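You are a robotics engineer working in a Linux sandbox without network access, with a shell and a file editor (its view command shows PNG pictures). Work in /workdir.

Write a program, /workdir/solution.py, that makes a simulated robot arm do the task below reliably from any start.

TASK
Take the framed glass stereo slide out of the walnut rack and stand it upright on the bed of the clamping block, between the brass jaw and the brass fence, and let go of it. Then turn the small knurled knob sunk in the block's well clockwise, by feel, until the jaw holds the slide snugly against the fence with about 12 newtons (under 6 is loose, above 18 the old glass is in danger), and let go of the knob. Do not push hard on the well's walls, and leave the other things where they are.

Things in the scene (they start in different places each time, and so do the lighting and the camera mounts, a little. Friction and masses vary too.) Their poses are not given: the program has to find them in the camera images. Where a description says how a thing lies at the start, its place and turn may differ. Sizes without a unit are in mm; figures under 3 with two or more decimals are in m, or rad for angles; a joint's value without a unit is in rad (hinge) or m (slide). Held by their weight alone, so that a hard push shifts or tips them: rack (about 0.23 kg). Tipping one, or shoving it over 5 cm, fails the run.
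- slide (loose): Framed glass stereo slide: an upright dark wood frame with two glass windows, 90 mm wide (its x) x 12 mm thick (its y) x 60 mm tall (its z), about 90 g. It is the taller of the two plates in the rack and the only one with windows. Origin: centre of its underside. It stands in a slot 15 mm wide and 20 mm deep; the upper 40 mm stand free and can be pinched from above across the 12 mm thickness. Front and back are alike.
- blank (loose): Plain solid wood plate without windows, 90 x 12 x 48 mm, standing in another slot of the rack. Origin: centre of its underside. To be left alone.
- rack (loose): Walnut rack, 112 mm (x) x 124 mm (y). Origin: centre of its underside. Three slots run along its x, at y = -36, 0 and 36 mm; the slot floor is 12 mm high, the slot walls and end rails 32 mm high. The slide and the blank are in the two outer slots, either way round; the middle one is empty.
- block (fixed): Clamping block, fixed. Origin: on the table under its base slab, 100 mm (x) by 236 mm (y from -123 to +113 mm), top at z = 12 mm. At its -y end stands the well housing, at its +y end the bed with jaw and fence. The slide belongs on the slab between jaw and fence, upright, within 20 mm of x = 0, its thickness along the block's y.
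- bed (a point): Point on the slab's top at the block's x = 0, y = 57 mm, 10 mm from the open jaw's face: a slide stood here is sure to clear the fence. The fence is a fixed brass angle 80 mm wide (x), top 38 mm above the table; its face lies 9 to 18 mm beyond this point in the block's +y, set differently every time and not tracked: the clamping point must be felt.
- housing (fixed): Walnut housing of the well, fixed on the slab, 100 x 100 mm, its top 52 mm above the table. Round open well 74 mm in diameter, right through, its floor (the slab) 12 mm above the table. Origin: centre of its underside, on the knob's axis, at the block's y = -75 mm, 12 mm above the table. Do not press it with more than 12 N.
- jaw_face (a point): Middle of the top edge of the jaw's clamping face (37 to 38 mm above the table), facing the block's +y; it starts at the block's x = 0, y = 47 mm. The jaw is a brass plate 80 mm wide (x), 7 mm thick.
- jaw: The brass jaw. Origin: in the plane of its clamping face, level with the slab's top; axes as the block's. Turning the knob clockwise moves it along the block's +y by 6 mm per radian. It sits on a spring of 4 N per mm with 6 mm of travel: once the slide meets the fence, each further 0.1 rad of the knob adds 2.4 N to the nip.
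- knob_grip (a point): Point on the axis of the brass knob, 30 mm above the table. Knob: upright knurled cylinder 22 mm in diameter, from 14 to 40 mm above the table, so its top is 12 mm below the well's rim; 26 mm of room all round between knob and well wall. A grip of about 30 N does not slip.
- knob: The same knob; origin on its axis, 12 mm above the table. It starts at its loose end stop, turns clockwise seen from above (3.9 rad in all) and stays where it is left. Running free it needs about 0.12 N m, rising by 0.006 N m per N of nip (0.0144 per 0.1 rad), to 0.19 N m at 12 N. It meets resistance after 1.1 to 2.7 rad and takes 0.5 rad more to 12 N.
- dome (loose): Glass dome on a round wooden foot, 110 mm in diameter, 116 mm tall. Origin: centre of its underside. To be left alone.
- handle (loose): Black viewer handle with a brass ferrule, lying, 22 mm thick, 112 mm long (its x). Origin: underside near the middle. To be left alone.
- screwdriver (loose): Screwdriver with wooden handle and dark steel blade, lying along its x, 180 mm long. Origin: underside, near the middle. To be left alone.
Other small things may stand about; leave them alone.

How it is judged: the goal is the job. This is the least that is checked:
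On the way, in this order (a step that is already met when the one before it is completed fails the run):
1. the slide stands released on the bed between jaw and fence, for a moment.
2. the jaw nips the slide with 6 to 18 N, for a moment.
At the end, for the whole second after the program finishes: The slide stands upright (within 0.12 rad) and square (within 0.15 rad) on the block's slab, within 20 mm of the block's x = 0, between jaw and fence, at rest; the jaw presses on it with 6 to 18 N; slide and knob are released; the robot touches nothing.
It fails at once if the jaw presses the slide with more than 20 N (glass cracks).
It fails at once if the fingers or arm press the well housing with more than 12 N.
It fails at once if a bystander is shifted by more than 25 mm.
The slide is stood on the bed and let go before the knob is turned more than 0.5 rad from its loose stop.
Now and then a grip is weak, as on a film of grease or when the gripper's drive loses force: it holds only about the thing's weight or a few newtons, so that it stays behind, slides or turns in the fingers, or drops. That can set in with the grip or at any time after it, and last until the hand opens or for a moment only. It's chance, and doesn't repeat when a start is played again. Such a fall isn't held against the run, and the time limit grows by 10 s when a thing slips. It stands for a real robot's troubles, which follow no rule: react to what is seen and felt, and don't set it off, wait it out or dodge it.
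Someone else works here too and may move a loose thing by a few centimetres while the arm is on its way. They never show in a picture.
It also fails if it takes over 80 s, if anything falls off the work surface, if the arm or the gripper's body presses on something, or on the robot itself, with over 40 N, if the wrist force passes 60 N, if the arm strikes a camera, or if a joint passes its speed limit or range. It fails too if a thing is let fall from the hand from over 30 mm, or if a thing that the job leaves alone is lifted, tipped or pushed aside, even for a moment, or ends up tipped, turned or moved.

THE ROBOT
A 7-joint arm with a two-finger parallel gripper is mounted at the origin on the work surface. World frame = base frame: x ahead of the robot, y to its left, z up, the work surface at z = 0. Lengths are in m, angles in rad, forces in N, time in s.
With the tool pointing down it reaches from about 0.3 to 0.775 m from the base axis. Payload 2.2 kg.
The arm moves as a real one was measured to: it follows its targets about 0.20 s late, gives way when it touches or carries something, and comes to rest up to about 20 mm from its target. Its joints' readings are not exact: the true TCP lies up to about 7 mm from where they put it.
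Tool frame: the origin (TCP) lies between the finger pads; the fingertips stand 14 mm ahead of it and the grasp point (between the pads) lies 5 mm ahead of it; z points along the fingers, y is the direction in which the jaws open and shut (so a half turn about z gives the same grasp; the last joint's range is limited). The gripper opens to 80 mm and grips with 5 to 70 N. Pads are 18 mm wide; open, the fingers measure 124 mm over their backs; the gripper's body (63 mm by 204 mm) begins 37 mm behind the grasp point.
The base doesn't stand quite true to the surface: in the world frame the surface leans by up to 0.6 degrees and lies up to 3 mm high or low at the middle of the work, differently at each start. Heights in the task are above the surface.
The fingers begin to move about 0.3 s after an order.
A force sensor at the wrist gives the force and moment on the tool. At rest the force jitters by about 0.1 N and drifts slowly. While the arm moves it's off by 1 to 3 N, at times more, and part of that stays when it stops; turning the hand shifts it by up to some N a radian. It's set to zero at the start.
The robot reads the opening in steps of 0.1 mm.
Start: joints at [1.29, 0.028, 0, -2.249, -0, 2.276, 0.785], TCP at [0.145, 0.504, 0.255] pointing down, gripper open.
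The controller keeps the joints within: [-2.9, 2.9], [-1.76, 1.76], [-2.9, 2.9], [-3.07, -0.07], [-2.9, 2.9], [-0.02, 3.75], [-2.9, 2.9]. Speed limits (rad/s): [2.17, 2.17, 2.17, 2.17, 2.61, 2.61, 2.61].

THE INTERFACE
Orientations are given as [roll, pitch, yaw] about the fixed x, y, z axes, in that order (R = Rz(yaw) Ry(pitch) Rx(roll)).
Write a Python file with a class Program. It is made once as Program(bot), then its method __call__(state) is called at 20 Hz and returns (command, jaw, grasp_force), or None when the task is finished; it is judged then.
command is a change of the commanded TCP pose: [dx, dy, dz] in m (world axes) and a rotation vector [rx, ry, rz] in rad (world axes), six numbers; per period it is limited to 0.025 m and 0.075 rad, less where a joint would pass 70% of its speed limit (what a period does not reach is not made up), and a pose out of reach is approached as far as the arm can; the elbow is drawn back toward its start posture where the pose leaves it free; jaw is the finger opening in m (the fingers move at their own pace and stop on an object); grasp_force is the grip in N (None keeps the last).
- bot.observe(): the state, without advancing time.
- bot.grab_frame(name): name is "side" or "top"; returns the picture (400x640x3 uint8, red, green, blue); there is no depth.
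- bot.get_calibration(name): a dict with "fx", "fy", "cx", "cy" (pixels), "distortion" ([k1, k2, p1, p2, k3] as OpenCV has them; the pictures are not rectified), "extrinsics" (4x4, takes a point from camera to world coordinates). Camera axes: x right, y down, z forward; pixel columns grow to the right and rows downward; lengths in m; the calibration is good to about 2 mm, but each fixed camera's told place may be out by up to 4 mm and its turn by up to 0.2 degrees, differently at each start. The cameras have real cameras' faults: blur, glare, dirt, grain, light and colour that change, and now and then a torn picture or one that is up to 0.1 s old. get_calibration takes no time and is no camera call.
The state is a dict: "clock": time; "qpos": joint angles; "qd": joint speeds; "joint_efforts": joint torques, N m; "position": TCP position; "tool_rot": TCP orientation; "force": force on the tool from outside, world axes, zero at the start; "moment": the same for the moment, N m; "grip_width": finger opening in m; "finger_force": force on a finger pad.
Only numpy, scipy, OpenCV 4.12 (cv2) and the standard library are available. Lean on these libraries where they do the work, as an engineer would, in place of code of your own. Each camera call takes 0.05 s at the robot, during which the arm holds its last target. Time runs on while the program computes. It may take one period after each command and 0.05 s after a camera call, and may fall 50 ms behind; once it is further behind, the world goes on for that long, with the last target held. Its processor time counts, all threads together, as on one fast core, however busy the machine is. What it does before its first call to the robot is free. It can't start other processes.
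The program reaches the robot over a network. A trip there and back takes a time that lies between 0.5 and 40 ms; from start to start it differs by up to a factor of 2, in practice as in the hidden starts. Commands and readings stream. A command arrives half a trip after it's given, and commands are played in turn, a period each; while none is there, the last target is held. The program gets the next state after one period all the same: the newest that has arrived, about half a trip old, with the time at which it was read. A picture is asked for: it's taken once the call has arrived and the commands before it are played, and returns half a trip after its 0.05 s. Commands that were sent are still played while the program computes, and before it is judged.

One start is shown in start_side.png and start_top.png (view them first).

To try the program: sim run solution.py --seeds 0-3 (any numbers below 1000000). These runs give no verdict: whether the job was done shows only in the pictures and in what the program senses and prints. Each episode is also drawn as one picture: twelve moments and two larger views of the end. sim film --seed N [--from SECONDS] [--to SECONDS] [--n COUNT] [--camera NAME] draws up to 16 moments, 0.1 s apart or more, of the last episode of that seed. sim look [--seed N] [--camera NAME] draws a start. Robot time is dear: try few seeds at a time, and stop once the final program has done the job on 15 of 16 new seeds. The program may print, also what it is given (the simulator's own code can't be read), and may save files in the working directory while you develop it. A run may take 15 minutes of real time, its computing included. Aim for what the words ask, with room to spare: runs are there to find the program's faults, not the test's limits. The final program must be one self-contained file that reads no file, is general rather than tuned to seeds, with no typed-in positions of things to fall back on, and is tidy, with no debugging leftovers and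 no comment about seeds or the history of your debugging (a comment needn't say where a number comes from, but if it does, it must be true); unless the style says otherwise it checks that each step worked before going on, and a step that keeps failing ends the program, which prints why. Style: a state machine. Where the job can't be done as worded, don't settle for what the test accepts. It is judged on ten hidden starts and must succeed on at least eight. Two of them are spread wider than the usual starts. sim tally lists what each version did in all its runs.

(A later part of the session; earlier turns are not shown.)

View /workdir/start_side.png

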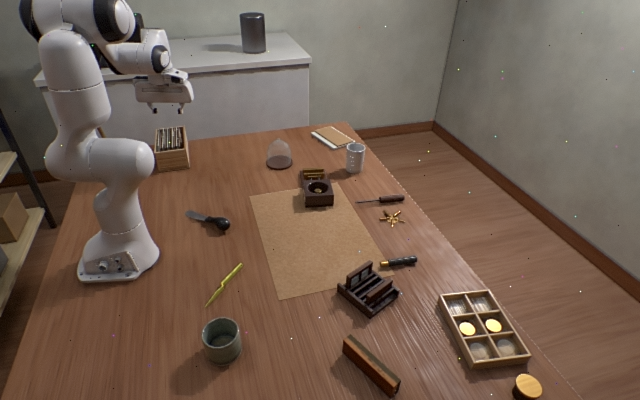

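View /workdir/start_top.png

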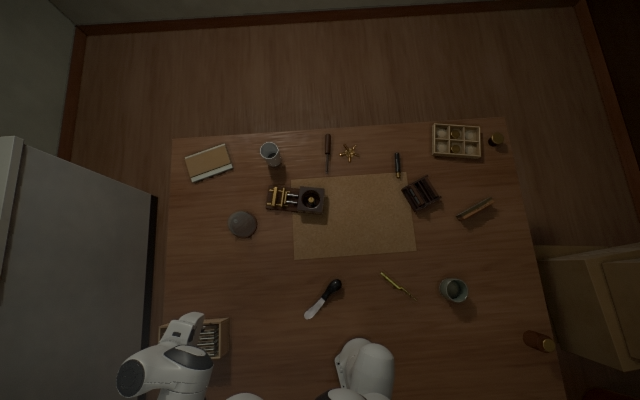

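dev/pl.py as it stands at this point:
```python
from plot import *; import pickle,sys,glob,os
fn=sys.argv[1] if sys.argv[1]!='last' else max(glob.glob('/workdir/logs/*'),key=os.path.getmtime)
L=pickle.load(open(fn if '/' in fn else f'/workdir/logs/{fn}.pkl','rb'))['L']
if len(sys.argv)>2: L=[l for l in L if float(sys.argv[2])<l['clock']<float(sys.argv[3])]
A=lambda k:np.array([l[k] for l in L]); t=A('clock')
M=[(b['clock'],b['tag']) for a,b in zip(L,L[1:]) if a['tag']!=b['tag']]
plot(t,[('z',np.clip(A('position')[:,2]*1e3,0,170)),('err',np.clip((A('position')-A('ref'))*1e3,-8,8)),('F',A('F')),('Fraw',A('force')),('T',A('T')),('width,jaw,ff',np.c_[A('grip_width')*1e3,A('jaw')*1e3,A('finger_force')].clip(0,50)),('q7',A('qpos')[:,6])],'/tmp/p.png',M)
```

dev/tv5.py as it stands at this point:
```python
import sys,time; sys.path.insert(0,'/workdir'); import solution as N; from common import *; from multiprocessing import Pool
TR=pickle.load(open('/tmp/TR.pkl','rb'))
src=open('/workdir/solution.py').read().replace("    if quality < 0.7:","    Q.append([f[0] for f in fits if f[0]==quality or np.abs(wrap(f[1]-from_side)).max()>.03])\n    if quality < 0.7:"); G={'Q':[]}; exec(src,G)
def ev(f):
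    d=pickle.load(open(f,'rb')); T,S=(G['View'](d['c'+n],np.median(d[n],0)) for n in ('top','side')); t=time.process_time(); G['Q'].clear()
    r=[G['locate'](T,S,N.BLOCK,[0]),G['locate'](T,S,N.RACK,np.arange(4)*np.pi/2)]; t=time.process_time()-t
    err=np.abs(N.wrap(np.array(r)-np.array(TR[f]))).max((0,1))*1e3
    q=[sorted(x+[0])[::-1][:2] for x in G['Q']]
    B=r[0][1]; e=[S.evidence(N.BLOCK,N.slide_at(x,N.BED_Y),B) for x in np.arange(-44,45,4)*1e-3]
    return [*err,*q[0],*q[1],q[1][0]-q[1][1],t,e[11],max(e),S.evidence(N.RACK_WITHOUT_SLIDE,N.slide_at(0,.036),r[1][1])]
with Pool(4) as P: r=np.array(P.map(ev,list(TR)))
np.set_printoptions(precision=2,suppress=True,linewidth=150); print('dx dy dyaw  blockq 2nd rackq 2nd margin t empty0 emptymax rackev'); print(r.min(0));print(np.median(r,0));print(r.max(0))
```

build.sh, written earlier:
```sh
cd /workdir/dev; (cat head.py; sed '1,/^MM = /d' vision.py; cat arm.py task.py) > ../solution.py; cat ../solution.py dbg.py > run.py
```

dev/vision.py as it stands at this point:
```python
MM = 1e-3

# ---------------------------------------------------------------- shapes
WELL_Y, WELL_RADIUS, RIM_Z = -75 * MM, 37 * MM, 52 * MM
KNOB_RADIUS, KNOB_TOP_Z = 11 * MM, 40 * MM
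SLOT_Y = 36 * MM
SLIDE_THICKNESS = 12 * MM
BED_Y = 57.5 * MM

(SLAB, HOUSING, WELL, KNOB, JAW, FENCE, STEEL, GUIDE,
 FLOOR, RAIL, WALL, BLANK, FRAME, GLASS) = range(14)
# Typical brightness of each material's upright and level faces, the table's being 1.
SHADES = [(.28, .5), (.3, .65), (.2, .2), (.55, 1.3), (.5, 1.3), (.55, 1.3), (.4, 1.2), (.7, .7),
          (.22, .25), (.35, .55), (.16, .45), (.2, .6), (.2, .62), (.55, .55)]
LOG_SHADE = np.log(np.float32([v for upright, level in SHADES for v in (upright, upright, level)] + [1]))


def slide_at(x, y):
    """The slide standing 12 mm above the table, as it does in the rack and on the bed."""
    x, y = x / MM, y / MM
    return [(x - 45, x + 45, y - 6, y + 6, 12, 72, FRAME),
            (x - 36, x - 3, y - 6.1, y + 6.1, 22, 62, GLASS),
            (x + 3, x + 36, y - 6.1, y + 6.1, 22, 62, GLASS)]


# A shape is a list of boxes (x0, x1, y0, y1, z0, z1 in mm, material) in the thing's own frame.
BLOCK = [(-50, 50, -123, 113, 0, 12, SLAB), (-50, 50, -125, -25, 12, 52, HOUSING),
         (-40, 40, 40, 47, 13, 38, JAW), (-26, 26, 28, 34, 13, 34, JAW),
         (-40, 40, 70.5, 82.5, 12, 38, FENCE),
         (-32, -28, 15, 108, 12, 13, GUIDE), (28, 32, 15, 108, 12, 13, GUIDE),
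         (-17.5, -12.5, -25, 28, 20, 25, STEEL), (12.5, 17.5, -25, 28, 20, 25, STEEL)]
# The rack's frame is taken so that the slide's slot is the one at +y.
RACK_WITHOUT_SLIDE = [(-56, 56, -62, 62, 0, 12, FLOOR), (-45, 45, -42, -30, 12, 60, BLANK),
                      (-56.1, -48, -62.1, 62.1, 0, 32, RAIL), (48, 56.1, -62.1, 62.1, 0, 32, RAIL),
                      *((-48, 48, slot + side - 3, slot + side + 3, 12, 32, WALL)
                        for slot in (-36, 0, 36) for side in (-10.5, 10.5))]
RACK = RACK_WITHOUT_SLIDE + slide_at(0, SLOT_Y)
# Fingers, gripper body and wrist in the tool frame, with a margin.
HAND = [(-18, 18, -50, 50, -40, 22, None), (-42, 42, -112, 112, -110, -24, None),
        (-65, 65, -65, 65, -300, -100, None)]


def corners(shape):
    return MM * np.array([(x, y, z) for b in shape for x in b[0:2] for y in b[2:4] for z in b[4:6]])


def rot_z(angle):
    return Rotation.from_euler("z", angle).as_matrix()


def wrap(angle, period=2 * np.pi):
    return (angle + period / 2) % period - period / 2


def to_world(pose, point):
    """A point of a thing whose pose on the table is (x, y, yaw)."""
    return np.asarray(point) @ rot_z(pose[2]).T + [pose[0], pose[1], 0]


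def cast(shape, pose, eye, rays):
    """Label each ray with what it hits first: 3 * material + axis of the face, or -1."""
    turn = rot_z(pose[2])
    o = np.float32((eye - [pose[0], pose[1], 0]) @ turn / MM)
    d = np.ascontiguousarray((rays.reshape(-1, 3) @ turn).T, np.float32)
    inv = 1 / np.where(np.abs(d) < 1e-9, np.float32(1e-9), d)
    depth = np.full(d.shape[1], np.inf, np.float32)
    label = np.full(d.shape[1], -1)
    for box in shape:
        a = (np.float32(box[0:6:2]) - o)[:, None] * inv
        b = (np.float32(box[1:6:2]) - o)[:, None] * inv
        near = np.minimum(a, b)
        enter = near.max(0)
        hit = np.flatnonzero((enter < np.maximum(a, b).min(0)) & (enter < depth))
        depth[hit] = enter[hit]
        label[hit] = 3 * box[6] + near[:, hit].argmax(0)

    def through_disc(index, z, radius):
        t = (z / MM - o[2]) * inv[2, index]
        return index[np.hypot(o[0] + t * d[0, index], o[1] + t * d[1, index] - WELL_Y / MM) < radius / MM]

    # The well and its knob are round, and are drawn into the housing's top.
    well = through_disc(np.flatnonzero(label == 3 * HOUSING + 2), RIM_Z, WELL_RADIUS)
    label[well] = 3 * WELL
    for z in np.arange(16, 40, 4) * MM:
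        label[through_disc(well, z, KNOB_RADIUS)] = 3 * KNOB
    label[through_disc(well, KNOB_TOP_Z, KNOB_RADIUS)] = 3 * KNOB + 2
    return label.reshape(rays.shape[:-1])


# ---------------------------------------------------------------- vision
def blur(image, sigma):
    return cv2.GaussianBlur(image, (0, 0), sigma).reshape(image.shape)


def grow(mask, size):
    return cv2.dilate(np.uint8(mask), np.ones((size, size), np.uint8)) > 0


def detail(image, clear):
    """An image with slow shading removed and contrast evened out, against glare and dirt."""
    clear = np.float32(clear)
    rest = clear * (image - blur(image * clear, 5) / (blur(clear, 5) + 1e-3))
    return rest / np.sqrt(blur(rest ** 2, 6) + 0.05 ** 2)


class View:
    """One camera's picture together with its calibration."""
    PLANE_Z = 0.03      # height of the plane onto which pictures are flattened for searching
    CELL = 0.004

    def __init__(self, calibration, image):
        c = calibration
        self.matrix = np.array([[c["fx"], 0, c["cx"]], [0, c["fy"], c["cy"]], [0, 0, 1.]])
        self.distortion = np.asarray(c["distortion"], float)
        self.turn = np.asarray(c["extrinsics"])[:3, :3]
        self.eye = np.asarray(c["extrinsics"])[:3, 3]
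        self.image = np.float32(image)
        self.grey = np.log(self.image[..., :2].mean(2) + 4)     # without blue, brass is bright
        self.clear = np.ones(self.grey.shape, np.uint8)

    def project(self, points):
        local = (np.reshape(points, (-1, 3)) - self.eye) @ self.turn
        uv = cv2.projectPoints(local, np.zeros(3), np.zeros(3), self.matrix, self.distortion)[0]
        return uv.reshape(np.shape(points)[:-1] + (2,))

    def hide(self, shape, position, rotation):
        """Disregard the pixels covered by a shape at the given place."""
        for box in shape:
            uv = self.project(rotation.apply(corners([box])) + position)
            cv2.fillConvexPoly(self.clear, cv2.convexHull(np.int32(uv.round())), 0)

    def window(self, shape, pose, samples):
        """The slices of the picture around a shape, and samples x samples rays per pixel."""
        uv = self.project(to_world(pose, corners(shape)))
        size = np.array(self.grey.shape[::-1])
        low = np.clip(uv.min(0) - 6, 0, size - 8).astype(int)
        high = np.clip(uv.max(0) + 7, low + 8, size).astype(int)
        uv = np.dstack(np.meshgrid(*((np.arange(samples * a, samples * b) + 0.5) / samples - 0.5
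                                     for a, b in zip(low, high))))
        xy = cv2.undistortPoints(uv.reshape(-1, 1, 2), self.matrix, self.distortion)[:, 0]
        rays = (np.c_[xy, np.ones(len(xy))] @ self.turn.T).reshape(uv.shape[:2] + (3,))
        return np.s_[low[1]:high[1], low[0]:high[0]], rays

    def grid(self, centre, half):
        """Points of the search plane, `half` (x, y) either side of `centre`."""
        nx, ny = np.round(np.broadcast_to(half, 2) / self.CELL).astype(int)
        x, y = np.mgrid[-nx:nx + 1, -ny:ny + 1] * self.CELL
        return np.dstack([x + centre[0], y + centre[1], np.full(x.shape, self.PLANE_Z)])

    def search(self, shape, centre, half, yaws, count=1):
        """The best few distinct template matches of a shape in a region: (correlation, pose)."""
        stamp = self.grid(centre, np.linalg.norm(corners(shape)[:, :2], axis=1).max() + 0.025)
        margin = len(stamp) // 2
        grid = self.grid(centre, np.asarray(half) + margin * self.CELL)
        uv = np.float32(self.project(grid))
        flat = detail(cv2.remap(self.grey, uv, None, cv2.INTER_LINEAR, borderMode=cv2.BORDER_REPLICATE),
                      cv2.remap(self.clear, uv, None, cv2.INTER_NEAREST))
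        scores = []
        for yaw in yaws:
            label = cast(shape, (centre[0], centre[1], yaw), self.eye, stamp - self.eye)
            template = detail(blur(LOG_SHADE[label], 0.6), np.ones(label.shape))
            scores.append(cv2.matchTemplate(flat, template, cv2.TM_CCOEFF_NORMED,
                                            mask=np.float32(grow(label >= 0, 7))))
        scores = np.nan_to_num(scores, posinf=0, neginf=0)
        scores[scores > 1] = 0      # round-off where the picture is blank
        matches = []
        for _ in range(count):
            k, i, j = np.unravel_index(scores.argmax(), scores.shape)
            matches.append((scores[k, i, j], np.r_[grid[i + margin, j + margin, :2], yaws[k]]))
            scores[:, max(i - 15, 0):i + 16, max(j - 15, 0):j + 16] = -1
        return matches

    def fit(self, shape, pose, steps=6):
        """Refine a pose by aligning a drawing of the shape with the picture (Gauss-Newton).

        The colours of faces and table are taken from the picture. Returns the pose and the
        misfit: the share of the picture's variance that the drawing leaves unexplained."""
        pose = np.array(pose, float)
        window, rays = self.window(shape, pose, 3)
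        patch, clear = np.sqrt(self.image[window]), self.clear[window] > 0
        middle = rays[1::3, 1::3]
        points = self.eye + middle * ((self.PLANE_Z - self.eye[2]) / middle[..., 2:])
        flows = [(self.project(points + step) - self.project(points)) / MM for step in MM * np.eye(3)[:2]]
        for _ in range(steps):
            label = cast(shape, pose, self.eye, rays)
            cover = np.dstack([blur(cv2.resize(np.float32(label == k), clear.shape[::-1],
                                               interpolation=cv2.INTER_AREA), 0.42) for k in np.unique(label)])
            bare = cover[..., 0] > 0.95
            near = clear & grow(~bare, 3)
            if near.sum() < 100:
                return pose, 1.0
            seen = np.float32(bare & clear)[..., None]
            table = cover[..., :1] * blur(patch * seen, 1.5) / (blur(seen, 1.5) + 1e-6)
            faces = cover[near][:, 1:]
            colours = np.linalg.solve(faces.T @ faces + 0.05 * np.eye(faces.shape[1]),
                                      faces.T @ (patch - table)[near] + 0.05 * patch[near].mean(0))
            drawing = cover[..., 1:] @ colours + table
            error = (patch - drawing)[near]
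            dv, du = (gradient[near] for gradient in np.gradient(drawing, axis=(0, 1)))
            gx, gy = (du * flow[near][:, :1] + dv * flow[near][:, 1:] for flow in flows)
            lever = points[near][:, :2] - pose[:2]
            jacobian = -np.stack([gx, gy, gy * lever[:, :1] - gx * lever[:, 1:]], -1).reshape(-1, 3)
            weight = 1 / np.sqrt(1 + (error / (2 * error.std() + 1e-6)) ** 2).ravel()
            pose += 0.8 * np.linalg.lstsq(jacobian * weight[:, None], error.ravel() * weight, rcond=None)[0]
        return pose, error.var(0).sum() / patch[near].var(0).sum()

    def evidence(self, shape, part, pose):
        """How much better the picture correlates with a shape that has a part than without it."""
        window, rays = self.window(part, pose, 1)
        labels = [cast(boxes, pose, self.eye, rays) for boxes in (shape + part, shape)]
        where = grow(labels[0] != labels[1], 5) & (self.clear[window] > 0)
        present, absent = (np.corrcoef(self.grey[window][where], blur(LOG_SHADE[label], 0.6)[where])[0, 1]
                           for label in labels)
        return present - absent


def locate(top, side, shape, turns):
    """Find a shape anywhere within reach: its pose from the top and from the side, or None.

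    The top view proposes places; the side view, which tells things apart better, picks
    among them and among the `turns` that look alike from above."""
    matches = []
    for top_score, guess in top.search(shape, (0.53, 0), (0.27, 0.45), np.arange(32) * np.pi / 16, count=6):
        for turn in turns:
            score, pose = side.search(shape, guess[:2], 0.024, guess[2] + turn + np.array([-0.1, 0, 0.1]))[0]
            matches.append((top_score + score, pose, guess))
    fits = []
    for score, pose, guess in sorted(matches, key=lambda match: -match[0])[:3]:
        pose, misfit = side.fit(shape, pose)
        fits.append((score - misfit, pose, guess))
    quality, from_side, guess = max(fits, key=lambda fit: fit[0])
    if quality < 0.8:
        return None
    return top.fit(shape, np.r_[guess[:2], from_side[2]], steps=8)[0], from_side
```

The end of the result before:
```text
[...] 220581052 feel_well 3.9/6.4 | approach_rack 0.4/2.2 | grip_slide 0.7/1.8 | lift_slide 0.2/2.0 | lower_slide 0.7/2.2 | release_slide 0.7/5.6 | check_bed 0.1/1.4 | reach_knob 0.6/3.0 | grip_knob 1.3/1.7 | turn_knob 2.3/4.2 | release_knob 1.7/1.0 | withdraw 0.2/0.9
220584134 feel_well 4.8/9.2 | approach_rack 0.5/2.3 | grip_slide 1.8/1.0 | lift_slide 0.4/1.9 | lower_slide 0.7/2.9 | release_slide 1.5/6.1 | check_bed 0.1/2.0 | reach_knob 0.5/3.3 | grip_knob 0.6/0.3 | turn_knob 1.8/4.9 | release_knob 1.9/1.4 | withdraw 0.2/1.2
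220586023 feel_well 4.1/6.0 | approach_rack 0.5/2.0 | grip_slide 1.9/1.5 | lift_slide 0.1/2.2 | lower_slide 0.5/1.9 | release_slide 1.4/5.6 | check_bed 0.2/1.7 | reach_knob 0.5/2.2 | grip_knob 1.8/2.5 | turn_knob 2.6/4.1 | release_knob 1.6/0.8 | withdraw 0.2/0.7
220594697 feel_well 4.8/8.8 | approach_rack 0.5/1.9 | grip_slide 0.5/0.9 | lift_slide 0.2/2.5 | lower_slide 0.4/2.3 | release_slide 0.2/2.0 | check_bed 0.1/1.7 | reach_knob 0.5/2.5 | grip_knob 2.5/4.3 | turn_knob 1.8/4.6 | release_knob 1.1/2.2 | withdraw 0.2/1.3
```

```bash
cd /workdir/dev; python3 pl.py 220594697 17 33; sed -n '/^# -* arm/,$p' ../solution.py; awk 'length>120' ../solution.py | wc -l
```

View /tmp/p.png

```text
# ---------------------------------------------------------------- arm
DT = 0.05
FINGERTIP = 14 * MM         # ahead of the TCP
SENSOR_LEVER = 0.22         # from the wrist sensor to the fingertips
DOWN = np.array([0., 0, -1])


def pointing_down(yaw):
    return Rotation.from_euler("xyz", [np.pi, 0, yaw])


class Arm:
    """Makes the soft, sticky arm follow a target position and yaw, and offers moves built on that.

    Joint friction is fed forward through a model of the arm's stiffness, and a gentle PI
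    loop takes up the rest. Moves are generators that yield once per period."""
    LINKS = [(0, .333, 0), (0, 0, -np.pi / 2), (0, .316, np.pi / 2), (.0825, 0, np.pi / 2),
             (-.0825, .384, -np.pi / 2), (0, 0, np.pi / 2), (.088, 0, np.pi / 2)]   # a, d, alpha
    FLANGE = 0.107
    JOINT_STIFFNESS = np.diag([40., 30, 50, 25, 35, 25, 10])
    FLANGE_STIFFNESS = np.diag([400., 400, 400, 15, 15, 15])
    FRICTION = np.array([.25, .93, .25, .76, .25, .5, .34])     # N m fed forward per joint
    ACCELERATION = 0.7
    LAG = 5                 # periods from a target to the reading that shows it
    GAIN_P = 0.35 * np.array([1, 1, 1, .5, .5, .5])
    GAIN_I = 1.8 * np.array([1, 1, 1, .5, .5, .5])
    ERROR_CAP = np.array([8 * MM] * 3 + [0.03] * 3)

    def __init__(self, state):
        self.wrenches = deque(maxlen=5)
        self.sense(state)
        self.target, self.target_yaw = self.position.copy(), state["tool_rot"][2]
        self.trail = deque([(self.target, self.rotation)] * (self.LAG + 1), maxlen=self.LAG + 1)
        self.goal = self.sent = (self.target, self.rotation)
        self.integral, self.friction_sign = np.zeros(6), np.zeros(7)
        self.zero = np.zeros(6)
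        self.feedback = np.ones(6)      # 0 on the axes where the arm is to give way
        self.jaw, self.grip_force = self.width, 20.0

    def sense(self, state):
        self.state = state
        self.position = np.array(state["position"])
        self.rotation = Rotation.from_euler("xyz", state["tool_rot"])
        self.width = state["grip_width"]
        self.wrenches.append(np.r_[state["force"], state["moment"]])

    @property
    def yaw(self):
        return self.target_yaw + wrap(self.state["tool_rot"][2] - self.target_yaw)

    @property
    def force(self):
        """Force on the fingertips since taring; sideways, the moments show it with less noise."""
        w = self.wrenches[-1] - self.zero
        return np.array([-w[4] / SENSOR_LEVER, w[3] / SENSOR_LEVER, w[2]])

    @property
    def torque(self):
        """Moment about the vertical, as the sensor reads it."""
        return self.wrenches[-1][5]

    @property
    def grip_is_weak(self):
        return self.state["finger_force"] < self.grip_force / 2

    def jacobians(self):
        """Jacobians at the TCP and at the flange."""
        frame, axes, origins = np.eye(4), [], []
        for (a, d, alpha), q in zip(self.LINKS, self.state["qpos"]):
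            c, s, ca, sa = np.cos(q), np.sin(q), np.cos(alpha), np.sin(alpha)
            frame = frame @ [[c, -s, 0, a], [s * ca, c * ca, -sa, -d * sa], [s * sa, c * sa, ca, d * ca], [0, 0, 0, 1]]
            axes.append(frame[:3, 2])
            origins.append(frame[:3, 3])
        return [np.hstack([np.cross(axes, point - np.array(origins)), axes]).T
                for point in (self.position, origins[-1] + self.FLANGE * axes[-1])]

    @staticmethod
    def difference(a, b):
        return np.r_[a[0] - b[0], (a[1] * b[1].inv()).as_rotvec()]

    def command(self):
        """This period's order to the robot."""
        goal = (self.target.copy(), pointing_down(self.target_yaw))
        step, self.goal = self.difference(goal, self.goal), goal
        self.trail.append(goal)
        error = self.difference(self.trail[0], (self.position, self.rotation))
        error = np.clip(error, -self.ERROR_CAP, self.ERROR_CAP) * self.feedback
        speed = np.linalg.norm(goal[0] - self.trail[0][0]) / (self.LAG * DT)
        self.integral += self.GAIN_I * DT * error / (1 + (speed / 0.06) ** 2)
        self.integral = np.clip(self.integral, -4 * self.ERROR_CAP, 4 * self.ERROR_CAP)

        tcp, flange = self.jacobians()
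        self.friction_sign = np.clip(self.friction_sign + np.linalg.pinv(tcp) @ (step + DT * error) / 1e-3, -1, 1)
        stiffness = self.JOINT_STIFFNESS + flange.T @ self.FLANGE_STIFFNESS @ flange
        lead = self.integral + self.GAIN_P * error + tcp @ np.linalg.solve(stiffness, self.FRICTION * self.friction_sign)

        change = self.difference((goal[0] + lead[:3], Rotation.from_rotvec(lead[3:]) * goal[1]), self.sent)
        change /= max(1, np.linalg.norm(change[:3]) / 0.024, np.linalg.norm(change[3:]) / 0.072)
        self.sent = (self.sent[0] + change[:3], Rotation.from_rotvec(change[3:]) * self.sent[1])
        return change, self.jaw, self.grip_force

    def halt(self):
        """Make the present position the target."""
        self.target = self.position.copy()
        self.trail.extend([(self.position.copy(), pointing_down(self.target_yaw))] * len(self.trail))

    def wait(self, seconds):
        for _ in range(round(seconds / DT)):
            yield

    def tare(self):
        """Let the arm come to rest, and zero the wrist sensor."""
        yield from self.wait(0.55)
        self.zero = np.mean(self.wrenches, 0)

    def move(self, position, yaw=None, speed=0.3, turn_speed=1.35, until=None):
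        """Move smoothly to a pose. Returns True if `until` cut the move short."""
        start, start_yaw = self.target.copy(), self.target_yaw
        way, turn = np.asarray(position) - start, 0 if yaw is None else yaw - start_yaw
        distance = np.linalg.norm(way)
        seconds = max(1.5 * distance / speed, 1.5 * abs(turn) / turn_speed, np.sqrt(6 * distance / self.ACCELERATION))
        for u in np.linspace(0, 1, int(np.ceil(seconds / DT)) + 1)[1:]:
            if until and until():
                self.halt()
                return True
            u = u * u * (3 - 2 * u)
            self.target, self.target_yaw = start + u * way, start_yaw + u * turn
            yield
        return False

    def move_to_height(self, z, **options):
        return (yield from self.move([*self.target[:2], z], **options))

    def settle(self):
        """Give the arm up to 1.2 s to arrive within a millimetre, as seen from above."""
        for _ in range(round(1.2 / DT)):
            if np.allclose(self.trail[0][0], self.target) and np.linalg.norm((self.position - self.target)[:2]) < MM:
                return
            yield

    def probe(self, direction, distance, speed, threshold, until=None):
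        """Advance until something pushes back; returns where that was, or None."""
        end = self.target + distance * direction
        for _ in range(int(distance / speed / DT) + self.LAG + 2):
            if -self.force @ direction > threshold or (until and until()):
                self.halt()
                return self.position.copy()
            self.target = self.target + direction * min(speed * DT, (end - self.target) @ direction)
            yield
        return None

    def set_fingers(self, opening, force=None):
        """Order an opening and wait until the fingers have stopped."""
        self.jaw, self.grip_force = opening, force or self.grip_force
        yield from self.wait(0.4)
        widths = deque(maxlen=4)
        for _ in range(30):
            widths.append(self.width)
            if len(widths) == widths.maxlen and np.ptp(widths) < 0.25 * MM:
                return
            yield


# ---------------------------------------------------------------- the job
class NipGauge:
    """Reads the jaw's nip from the knob's torque.

    The torque is fitted as a baseline (free running plus the sensor's drift as the hand
    turns) and a ramp of known slope that sets in where the slide meets the fence."""
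    FREE_TORQUE = 0.12
    TORQUE_PER_NEWTON = 0.006
    NEWTONS_PER_RADIAN = 24.0
    DRIFT_PRIOR = np.diag([0, 0.3, 4.0])

    def __init__(self):
        self.turned = 0.0       # by the knob, leaving out slips
        self.samples = []       # (knob angle, hand angle, torque)
        self.anchors = []

    def anchor(self, hand, zero):
        """Pin the baseline with the sensor's zero, read with the fingers open.

        If the knob was still running free, the older samples go: they may hide a slip."""
        if all(torque - zero < self.FREE_TORQUE + 5 * self.TORQUE_PER_NEWTON for _, _, torque in self.samples[-6:]):
            self.samples, self.anchors = [], []
        self.anchors += [(0.0, hand, zero + self.FREE_TORQUE)] * 15

    def nip(self, ahead=0.0):
        """The nip once the knob has turned `ahead` further; 0 while it is too small to tell."""
        if self.turned < 0.9 or len(self.samples) < 6:
            return 0.0
        knob, hand, torque = np.transpose(self.anchors + self.samples)
        drift = np.vander(hand - hand.mean(), 3, increasing=True)
        knees = np.arange(0.8, self.turned + 0.03, 0.02)
        ramps = self.TORQUE_PER_NEWTON * self.NEWTONS_PER_RADIAN * np.maximum(knob[:, None] - knees, 0)
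        levelled = torque[:, None] - ramps
        baselines = drift @ np.linalg.solve(drift.T @ drift + self.DRIFT_PRIOR, drift.T @ levelled)
        baseline = baselines[:, ((levelled - baselines) ** 2).sum(0).argmin()]
        recent = (torque - baseline)[-6:].mean() / self.TORQUE_PER_NEWTON
        return recent + self.NEWTONS_PER_RADIAN * (self.turned + ahead - knob[-6:].mean()) if recent > 3 else 0.0


class Failure(Exception):
    """A step that cannot be completed."""


# TCP heights above the table.
TRAVEL_Z = 165 * MM
CARRY_Z = 140 * MM
HOVER_Z = 115 * MM
SLIDE_GRIP_Z = 46 * MM + FINGERTIP
KNOB_GRIP_Z = 28 * MM + FINGERTIP
ABOVE_RIM_Z = RIM_Z + 5 * MM + FINGERTIP

SLIDE_OPENING, SLIDE_FORCE = 40 * MM, 35
KNOB_OPENING, KNOB_FORCE = 29 * MM, 45      # leaves about 3 mm to both knob and wall
KNOB_SPEED = 0.4
NIP, NIP_LOW, NIP_HIGH = 12.0, 9.0, 17.0
MAX_VISITS = 5


class Program:
    """The state machine. Each state is a generator that runs its step, checks the outcome
    and returns the next state, or None at the end."""

    def __init__(self, bot):
        self.bot = bot
        self.arm = self.home = None
        self.block_seen = self.rack_seen = None     # poses from the top and from the side camera
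        self.block = self.rack = None               # poses as the arm has to go for them
        self.table_z = 0.0
        self.empty_bed = None                       # evidence for a slide on the bed with none there
        self.slide_on_bed = self.slide_disturbed = False
        self.wound_back_yaw = None
        self.gauge = NipGauge()
        self.machine = self.run()

    def __call__(self, state):
        if self.arm is None:
            self.arm = Arm(state)
            self.home = (self.arm.target.copy(), self.arm.target_yaw)
        self.arm.sense(state)
        try:
            next(self.machine)
        except StopIteration:
            return None
        return self.arm.command()

    def run(self):
        state, visits = self.survey, Counter()
        try:
            while state:
                visits[state.__name__] += 1
                if visits[state.__name__] > MAX_VISITS:
                    raise Failure(f"no success after {MAX_VISITS} tries at {state.__name__}")
                print(f"{self.arm.state['clock']:5.1f} s  {state.__name__}")
                state = yield from state()
            print(f"Done: the slide is clamped with about {self.gauge.nip():.1f} N.")
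        except Failure as failure:
            print(f"Giving up: {failure}.")

    # ------------------------------------------------------------ helpers
    def look(self, name):
        frames = [self.bot.grab_frame(name) for _ in range(3)]
        view = View(self.bot.get_calibration(name), np.median(frames, 0))
        view.hide(HAND, self.arm.position, self.arm.rotation)
        return view

    def on_block(self, y, z):
        return to_world(self.block, [0, y, self.table_z + z])

    @staticmethod
    def grip_yaw(pose):
        """Fingers closing along a thing's y, with the last joint well inside its range."""
        middle = np.arctan2(pose[1], pose[0]) + 0.3
        return middle + wrap(pose[2] - middle, np.pi)

    def rack_for_arm(self):
        """The rack's pose, each camera corrected by its error at the well. The top camera's
        error changes less from place to place, so it counts more."""
        well = self.on_block(WELL_Y, 0)
        top, side = (rack + (well - to_world(block, [0, WELL_Y, 0])) * [1, 1, 0]
                     for block, rack in zip(self.block_seen, self.rack_seen))
        return top + (side - top) * [0.2, 0.2, 0.5]

    def slide_x_on_bed(self, side):
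        """Where along the bed the side view shows the slide standing, or None."""
        places = np.arange(-44, 45, 4) * MM
        evidence = [side.evidence(BLOCK, slide_at(x, BED_Y), self.block_seen[1]) for x in places]
        best = np.argmax(evidence)
        return places[best] if evidence[best] > max(self.empty_bed + 0.3, -0.15) else None

    @staticmethod
    def slide_in_slot(side, rack):
        return side.evidence(RACK_WITHOUT_SLIDE, slide_at(0, SLOT_Y), rack) > -0.1

    def bumped(self):
        force = self.arm.force
        return force[2] > 4 or np.hypot(force[0], force[1]) > 3

    def slide_lost(self):
        return self.arm.width < SLIDE_THICKNESS - 4 * MM

    # ------------------------------------------------------------ states
    def survey(self):
        """Find block and rack in both cameras."""
        top, side = self.look("top"), self.look("side")
        self.block_seen = locate(top, side, BLOCK, [0])
        self.rack_seen = locate(top, side, RACK, np.arange(4) * np.pi / 2)
        yield
        if self.block_seen is None or self.rack_seen is None:
            print("block or rack not recognised")
            return self.survey
        self.block = np.mean(self.block_seen, 0)
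        self.empty_bed = side.evidence(BLOCK, slide_at(0, BED_Y), self.block_seen[1])
        return self.feel_well

    def feel_well(self):
        """Touch the knob's top and the well's wall to learn where the arm finds the block."""
        arm = self.arm
        arm.jaw = 0.0
        yield from arm.move(self.on_block(WELL_Y, TRAVEL_Z), self.grip_yaw(self.block), speed=0.4)
        yield from arm.move_to_height(self.table_z + ABOVE_RIM_Z)
        yield from arm.wait(0.2)
        yield from arm.tare()
        top = yield from arm.probe(DOWN, 31 * MM, 0.013, 3)
        if top is None or abs(top[2] - FINGERTIP - KNOB_TOP_Z) > 11 * MM:
            print("the knob's top is not where it was seen")
            return self.feel_well
        centre = top + [0, 0, 4.5 * MM]
        yield from arm.move(centre)
        yield from arm.wait(0.2)
        for axis in rot_z(self.block[2]).T[1::-1]:
            walls = []
            for direction in (axis, -axis):
                start = walls[0] + 33 * MM * direction if walls else centre + 7 * MM * direction
                yield from arm.move([*start[:2], centre[2]], speed=0.07)
                wall = yield from arm.probe(direction, 34 * MM, 0.016, 1.5)
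                if wall is None:
                    print("the well's wall is not where it was seen")
                    return self.feel_well
                walls.append(wall)
            if not 28 * MM < (walls[0] - walls[1]) @ axis < 60 * MM:
                print("the touches do not fit the well's width")
                return self.feel_well
            centre = centre + axis * ((np.mean(walls, 0) - centre) @ axis)
            yield from arm.move(centre, speed=0.1)
        self.table_z = top[2] - FINGERTIP - KNOB_TOP_Z
        self.block[:2] += (centre - self.on_block(WELL_Y, 0))[:2]
        self.rack = self.rack_for_arm()
        yield from arm.move_to_height(self.table_z + HOVER_Z + 10 * MM)
        return self.reach_knob if self.slide_on_bed else self.approach_rack

    def approach_rack(self):
        """Hover over the slide and see whether rack and slide are still where they were."""
        arm = self.arm
        arm.jaw = SLIDE_OPENING
        yield from arm.move(to_world(self.rack, [0, SLOT_Y, self.table_z + CARRY_Z]), self.grip_yaw(self.rack))
        yield from arm.wait(0.3)
        side, before = self.look("side"), self.rack_seen[1]
        guess = side.search(RACK, before[:2], 0.07, before[2] + np.linspace(-0.5, 0.5, 11))[0][1]
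        now, misfit = min((side.fit(RACK, start) for start in (before, guess)), key=lambda fit: fit[1])
        yield
        shift = now - before
        moved = np.linalg.norm(shift * [1, 1, 0.06]) > 2.5 * MM
        if misfit > (0.35 if moved else 0.5) or (self.slide_disturbed and not self.slide_in_slot(side, now)):
            return self.find_slide
        if moved:
            print(f"the rack has moved by {np.linalg.norm(shift[:2]) / MM:.0f} mm")
            self.rack_seen = (self.rack_seen[0] + shift, now)
            self.rack = self.rack_for_arm()
            return self.approach_rack
        return self.grip_slide

    def find_slide(self):
        """Get out of the cameras' way and look for the slide on the bed and in the rack."""
        arm = self.arm
        arm.jaw = SLIDE_OPENING
        yield from arm.move_to_height(self.table_z + TRAVEL_Z)
        yield from arm.move(*self.home, speed=0.45)
        top, side = self.look("top"), self.look("side")
        if self.slide_x_on_bed(side) is not None:
            return self.check_bed
        self.slide_on_bed = False
        seen = locate(top, side, RACK, np.arange(4) * np.pi / 2)
        yield
        # A rack that seems to have turned round is one whose blank is being taken for the slide.
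        if seen is None or abs(wrap(seen[1][2] - self.rack[2])) > 1.2 or not self.slide_in_slot(side, seen[1]):
            raise Failure("the slide stands neither in its slot nor on the bed, and I cannot pick it up lying")
        self.rack_seen, self.slide_disturbed = seen, False
        self.rack = self.rack_for_arm()
        yield from arm.move([*self.rack[:2], self.table_z + TRAVEL_Z], self.grip_yaw(self.rack), speed=0.45)
        return self.approach_rack

    def grip_slide(self):
        arm = self.arm
        yield from arm.tare()
        blocked = yield from arm.move_to_height(self.table_z + SLIDE_GRIP_Z, speed=0.07, until=self.bumped)
        if not blocked:
            yield from arm.settle()
            yield from arm.set_fingers(0.0, SLIDE_FORCE)
            if abs(arm.width - SLIDE_THICKNESS) < 2 * MM:
                return self.lift_slide
        print("the fingers met something on the way down" if blocked else "the fingers missed the slide")
        return self.back_off

    def back_off(self):
        """Open the hand and rise, to look again where the slide was picked from."""
        arm = self.arm
        self.slide_disturbed = True
        yield from arm.set_fingers(SLIDE_OPENING)
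        yield from arm.move_to_height(self.table_z + HOVER_Z, speed=0.12)
        return self.check_bed if self.slide_on_bed else self.approach_rack

    def lift_slide(self):
        """Lift the slide clear; if the grip feels weak while it is still in its slot, grip anew."""
        arm = self.arm
        grip_z = arm.target[2]

        def failing():
            return self.slide_lost() or (arm.grip_is_weak and arm.position[2] < grip_z + 5 * MM)

        stopped = yield from arm.move_to_height(self.table_z + CARRY_Z, speed=0.1, until=failing)
        if self.slide_lost():
            print("the slide slipped out on lifting")
            return self.back_off
        if stopped:
            print("the grip feels weak")
            yield from arm.move_to_height(grip_z, speed=0.03)
            return self.back_off
        return self.carry_slide

    def carry_slide(self):
        yield from self.arm.move(self.on_block(BED_Y, CARRY_Z), self.grip_yaw(self.block), until=self.slide_lost)
        if self.slide_lost():
            print("the slide slipped out on the way")
            return self.find_slide
        return self.lower_slide

    def lower_slide(self):
        """Lower the slide into the gap, trying to either side if it lands on jaw or fence.

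        These stand 26 mm above the bed. A slide that has slid down in the fingers also lands
        high, so a high landing counts as the bed if another was that much higher still."""
        arm = self.arm
        seated_z = self.table_z + SLIDE_GRIP_Z
        yield from arm.move_to_height(seated_z + 54 * MM)
        yield from arm.tare()
        yield from arm.settle()
        highest = 0.0
        for offset in np.array([0, 3, -3, 6, -6, 0]) * MM:
            yield from arm.move([*self.on_block(BED_Y + offset, 0)[:2], arm.target[2]])
            yield from arm.probe(DOWN, arm.target[2] - seated_z + 7 * MM, 0.025, 3, until=self.slide_lost)
            arm.halt()
            height = arm.position[2] - seated_z
            highest = max(highest, height)
            if self.slide_lost() or height < max(18 * MM, highest - 18 * MM):
                return self.release_slide
            print(f"the slide landed {height / MM:.0f} mm high")
            yield from arm.move_to_height(seated_z + min(height + 32 * MM, 60 * MM))
        raise Failure("the slide does not go in between jaw and fence")

    def release_slide(self):
        arm = self.arm
        yield from arm.set_fingers(KNOB_OPENING)
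        if arm.width < SLIDE_THICKNESS + 8 * MM:
            return self.release_slide
        yield from arm.move_to_height(self.table_z + CARRY_Z, speed=0.12)
        return self.check_bed

    def check_bed(self):
        """See that the slide stands on the bed, and take it up again if it is off to one side."""
        arm = self.arm
        yield from arm.move(self.on_block(BED_Y, CARRY_Z), self.grip_yaw(self.block))
        yield from arm.wait(0.2)
        x = self.slide_x_on_bed(self.look("side"))
        yield
        self.slide_on_bed = x is not None
        if not self.slide_on_bed:
            print("the slide is not seen on the bed")
            return self.find_slide
        if abs(x) < 14 * MM:
            return self.reach_knob
        print(f"the slide stands {x / MM:.0f} mm off the middle")
        arm.jaw = SLIDE_OPENING
        yield from arm.move(to_world(self.block, [x, BED_Y, self.table_z + HOVER_Z]))
        return self.grip_slide

    def reach_knob(self):
        """Lower the open fingers around the knob, the wrist wound back for the whole turn."""
        arm = self.arm
        arm.jaw = KNOB_OPENING
        above = self.on_block(WELL_Y, HOVER_Z)
        self.wound_back_yaw = np.arctan2(above[1], above[0]) + 2.2
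        yield from arm.move(above, self.wound_back_yaw)
        yield from arm.move_to_height(self.table_z + ABOVE_RIM_Z)
        yield from arm.tare()
        yield from arm.settle()
        touch = yield from arm.probe(DOWN, ABOVE_RIM_Z - KNOB_GRIP_Z, 0.018, 3, until=self.bumped)
        if touch is not None:
            print("the fingers met the knob or the wall")
            yield from arm.move_to_height(above[2], speed=0.08)
            return self.feel_well
        yield from arm.tare()
        return self.grip_knob

    def grip_knob(self):
        arm = self.arm
        arm.feedback[:3] = 0        # the knob's axis now decides where the hand is
        yield from arm.set_fingers(0.0, KNOB_FORCE)
        return self.turn_knob if abs(arm.width - 2 * KNOB_RADIUS) < 3 * MM else self.release_knob

    def turn_knob(self):
        """Turn clockwise until the torque shows the wanted nip, or that the fingers slip."""
        arm, gauge = self.arm, self.gauge
        yaw, held = arm.yaw, deque(maxlen=8)
        steady = slipping = coasting = 0
        while coasting <= arm.LAG and slipping < 11 and arm.state["qpos"][6] < 2.65:
            step, yaw = yaw - arm.yaw, arm.yaw
            least = np.median(held) - 0.025 if len(held) == held.maxlen else arm.zero[5] + 0.09
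            if arm.torque < least or arm.grip_is_weak:
                steady, slipping = 0, slipping + 1
            else:
                steady, slipping = steady + 1, max(slipping - 1, 0)
                gauge.turned += step
                if steady > 2:
                    held.append(arm.torque)
                    gauge.samples.append((gauge.turned, self.wound_back_yaw - yaw, arm.torque))
            if arm.torque - arm.zero[5] > 0.3:
                yield from arm.set_fingers(KNOB_OPENING)
                raise Failure("the knob has jammed")
            if coasting or gauge.nip(ahead=yaw - arm.target_yaw) > NIP:
                coasting += 1       # the lagging hand catches up with its target
            else:
                arm.target_yaw -= KNOB_SPEED * DT
            yield
        return self.release_knob

    def release_knob(self):
        """Let go, check the nip against the sensor's true zero, and go on turning if it is short."""
        arm, gauge = self.arm, self.gauge
        yield from arm.set_fingers(KNOB_OPENING)
        if arm.width < 2 * KNOB_RADIUS + 4 * MM:
            return self.release_knob
        arm.feedback[:] = 1
        yield from arm.tare()
        hand = self.wound_back_yaw - arm.yaw
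        gauge.anchor(hand, arm.zero[5])
        if gauge.nip() > NIP_LOW:
            return self.withdraw
        print(f"not snug yet after {gauge.turned:.2f} rad of the knob and {hand:.2f} rad of the hand")
        if hand > min(gauge.turned + 0.7, 3.4):     # too little of the wrist's range may be left
            yield from arm.move(arm.target, self.wound_back_yaw - min(gauge.turned, 2.0), turn_speed=0.8)
            yield from arm.tare()
        return self.grip_knob

    def withdraw(self):
        yield from self.arm.move_to_height(self.table_z + HOVER_Z, speed=0.07)
        yield from self.arm.wait(0.3)
        if self.gauge.nip() > NIP_HIGH:
            raise Failure(f"the nip has come out too tight, about {self.gauge.nip():.0f} N")
        return None
1
```

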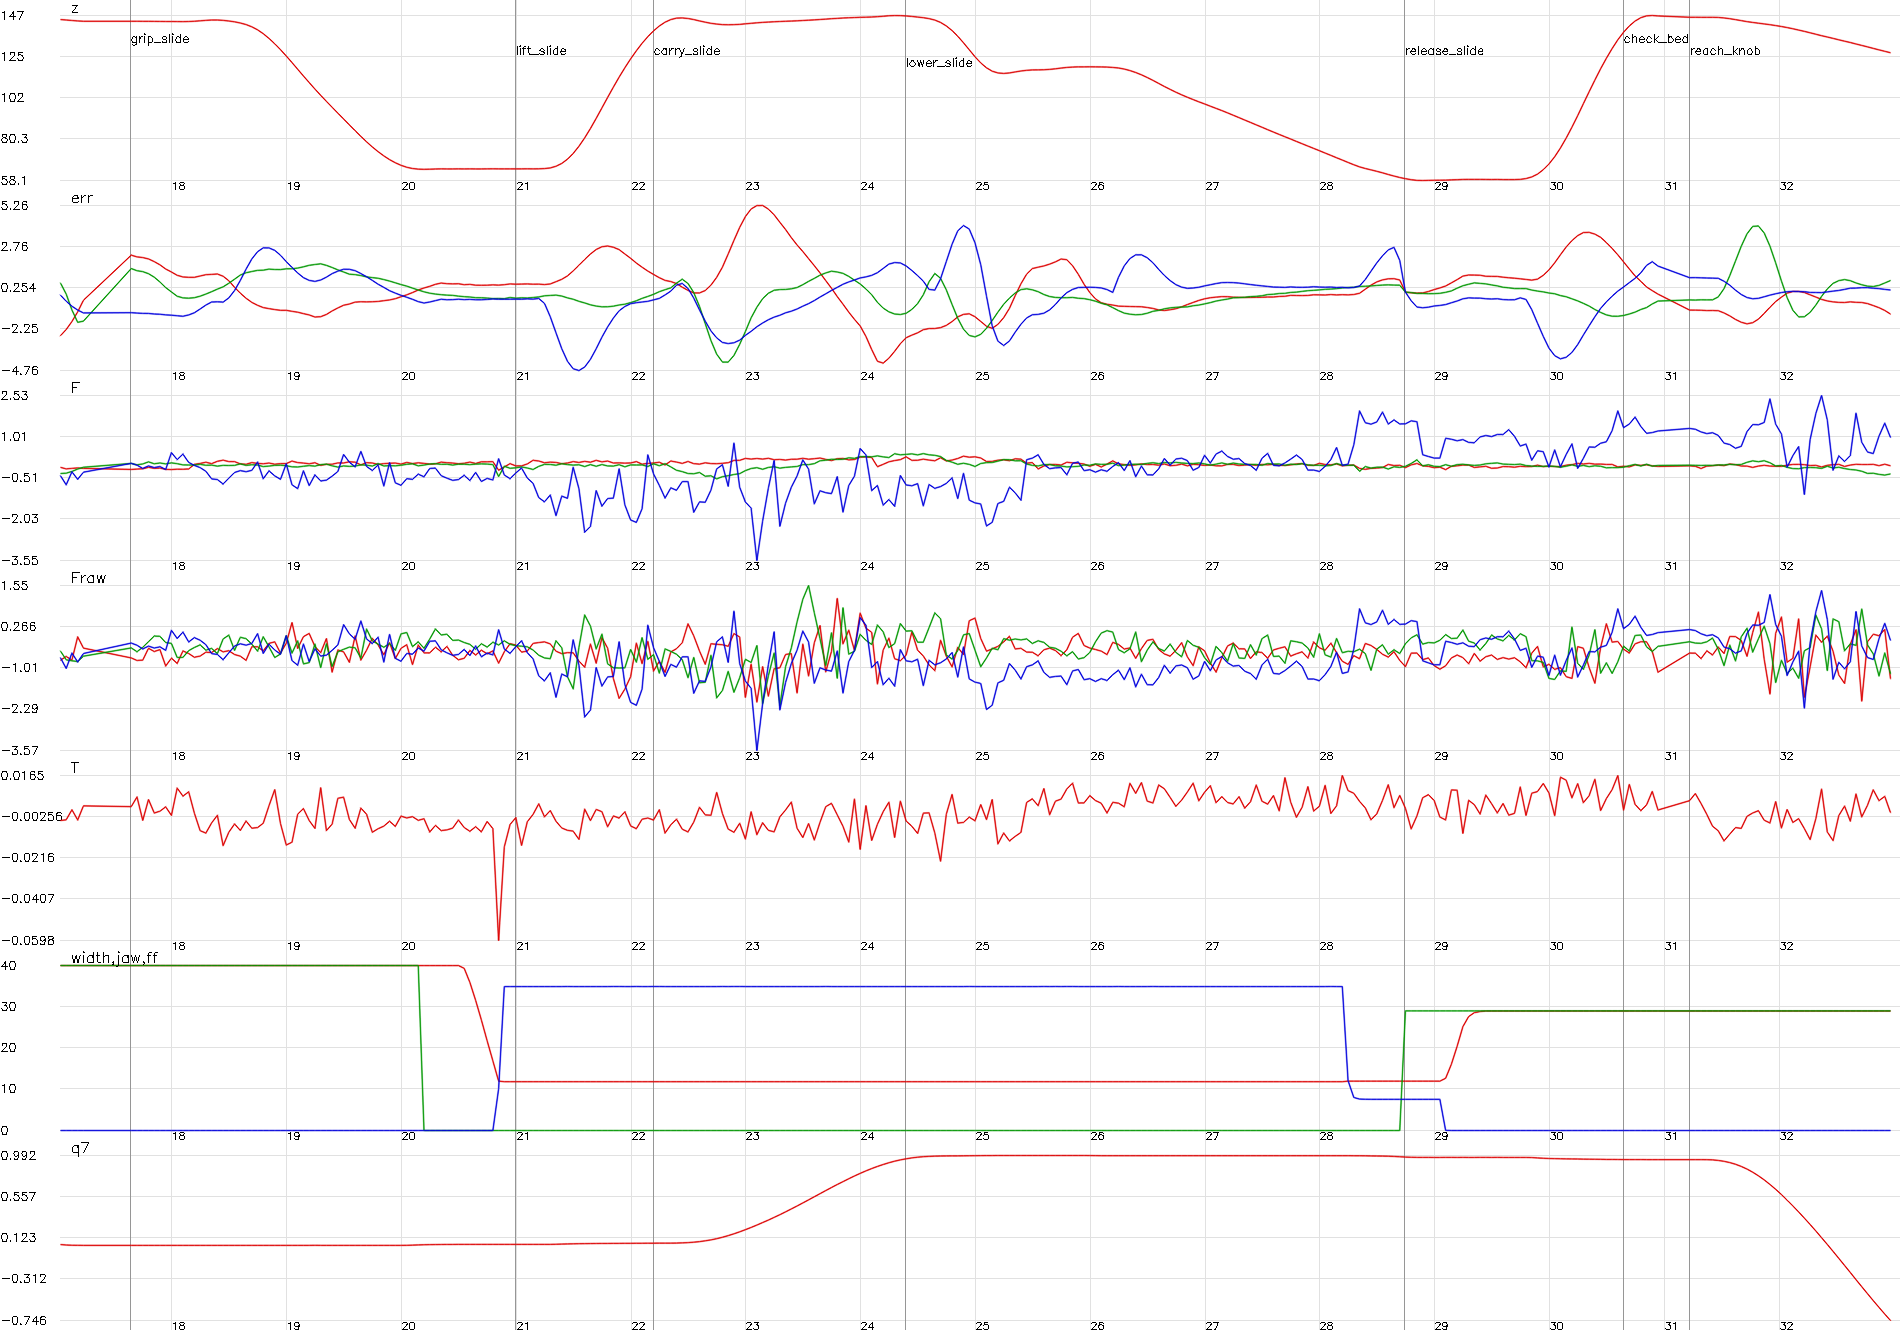

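```bash
cd /workdir/dev; python3 - <<'E'
s=open('vision.py').read()
s=s.replace('''    matches = []
    for top_score, guess in top.search(shape, (0.53, 0), (0.27, 0.45), np.arange(32) * np.pi / 16, count=6):
''','''    guesses = [match for y in (-0.35, 0, 0.35)      # in strips, so that the templates' perspective holds
               for match in top.search(shape, (0.53, y), (0.27, 0.18), np.arange(32) * np.pi / 16, count=3)]
    matches = []
    for top_score, guess in sorted(guesses, key=lambda match: -match[0])[:6]:
''')
open('vision.py','w').write(s)
s=open('arm.py').read()
s=s.replace("""        lead = self.integral + self.GAIN_P * error + tcp @ np.linalg.solve(stiffness, self.FRICTION * self.friction_sign)
""","""        friction = tcp @ np.linalg.solve(stiffness, self.FRICTION * self.friction_sign)
        lead = self.integral + self.GAIN_P * error + friction
""")
open('arm.py','w').write(s)
E
sh build.sh; OMP_NUM_THREADS=1 python3 tv5.py
```

```text
multiprocessing.pool.RemoteTraceback: 
"""
Traceback (most recent call last):
  File "/workdir/dev/tv5.py", line 10, in ev
    return [*err,*q[0],*q[1],q[1][0]-q[1][1],t,e[11],max(e),S.evidence(N.RACK_WITHOUT_SLIDE,N.slide_at(0,.036),r[1][1])]
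                  ~^^^
IndexError: list index out of range
"""

The above exception was the direct cause of the following exception:

Traceback (most recent call last):
  File "/workdir/dev/tv5.py", line 11, in <module>
    with Pool(4) as P: r=np.array(P.map(ev,list(TR)))
                                  ~~~~~^^^^^^^^^^^^^
IndexError: list index out of range
```

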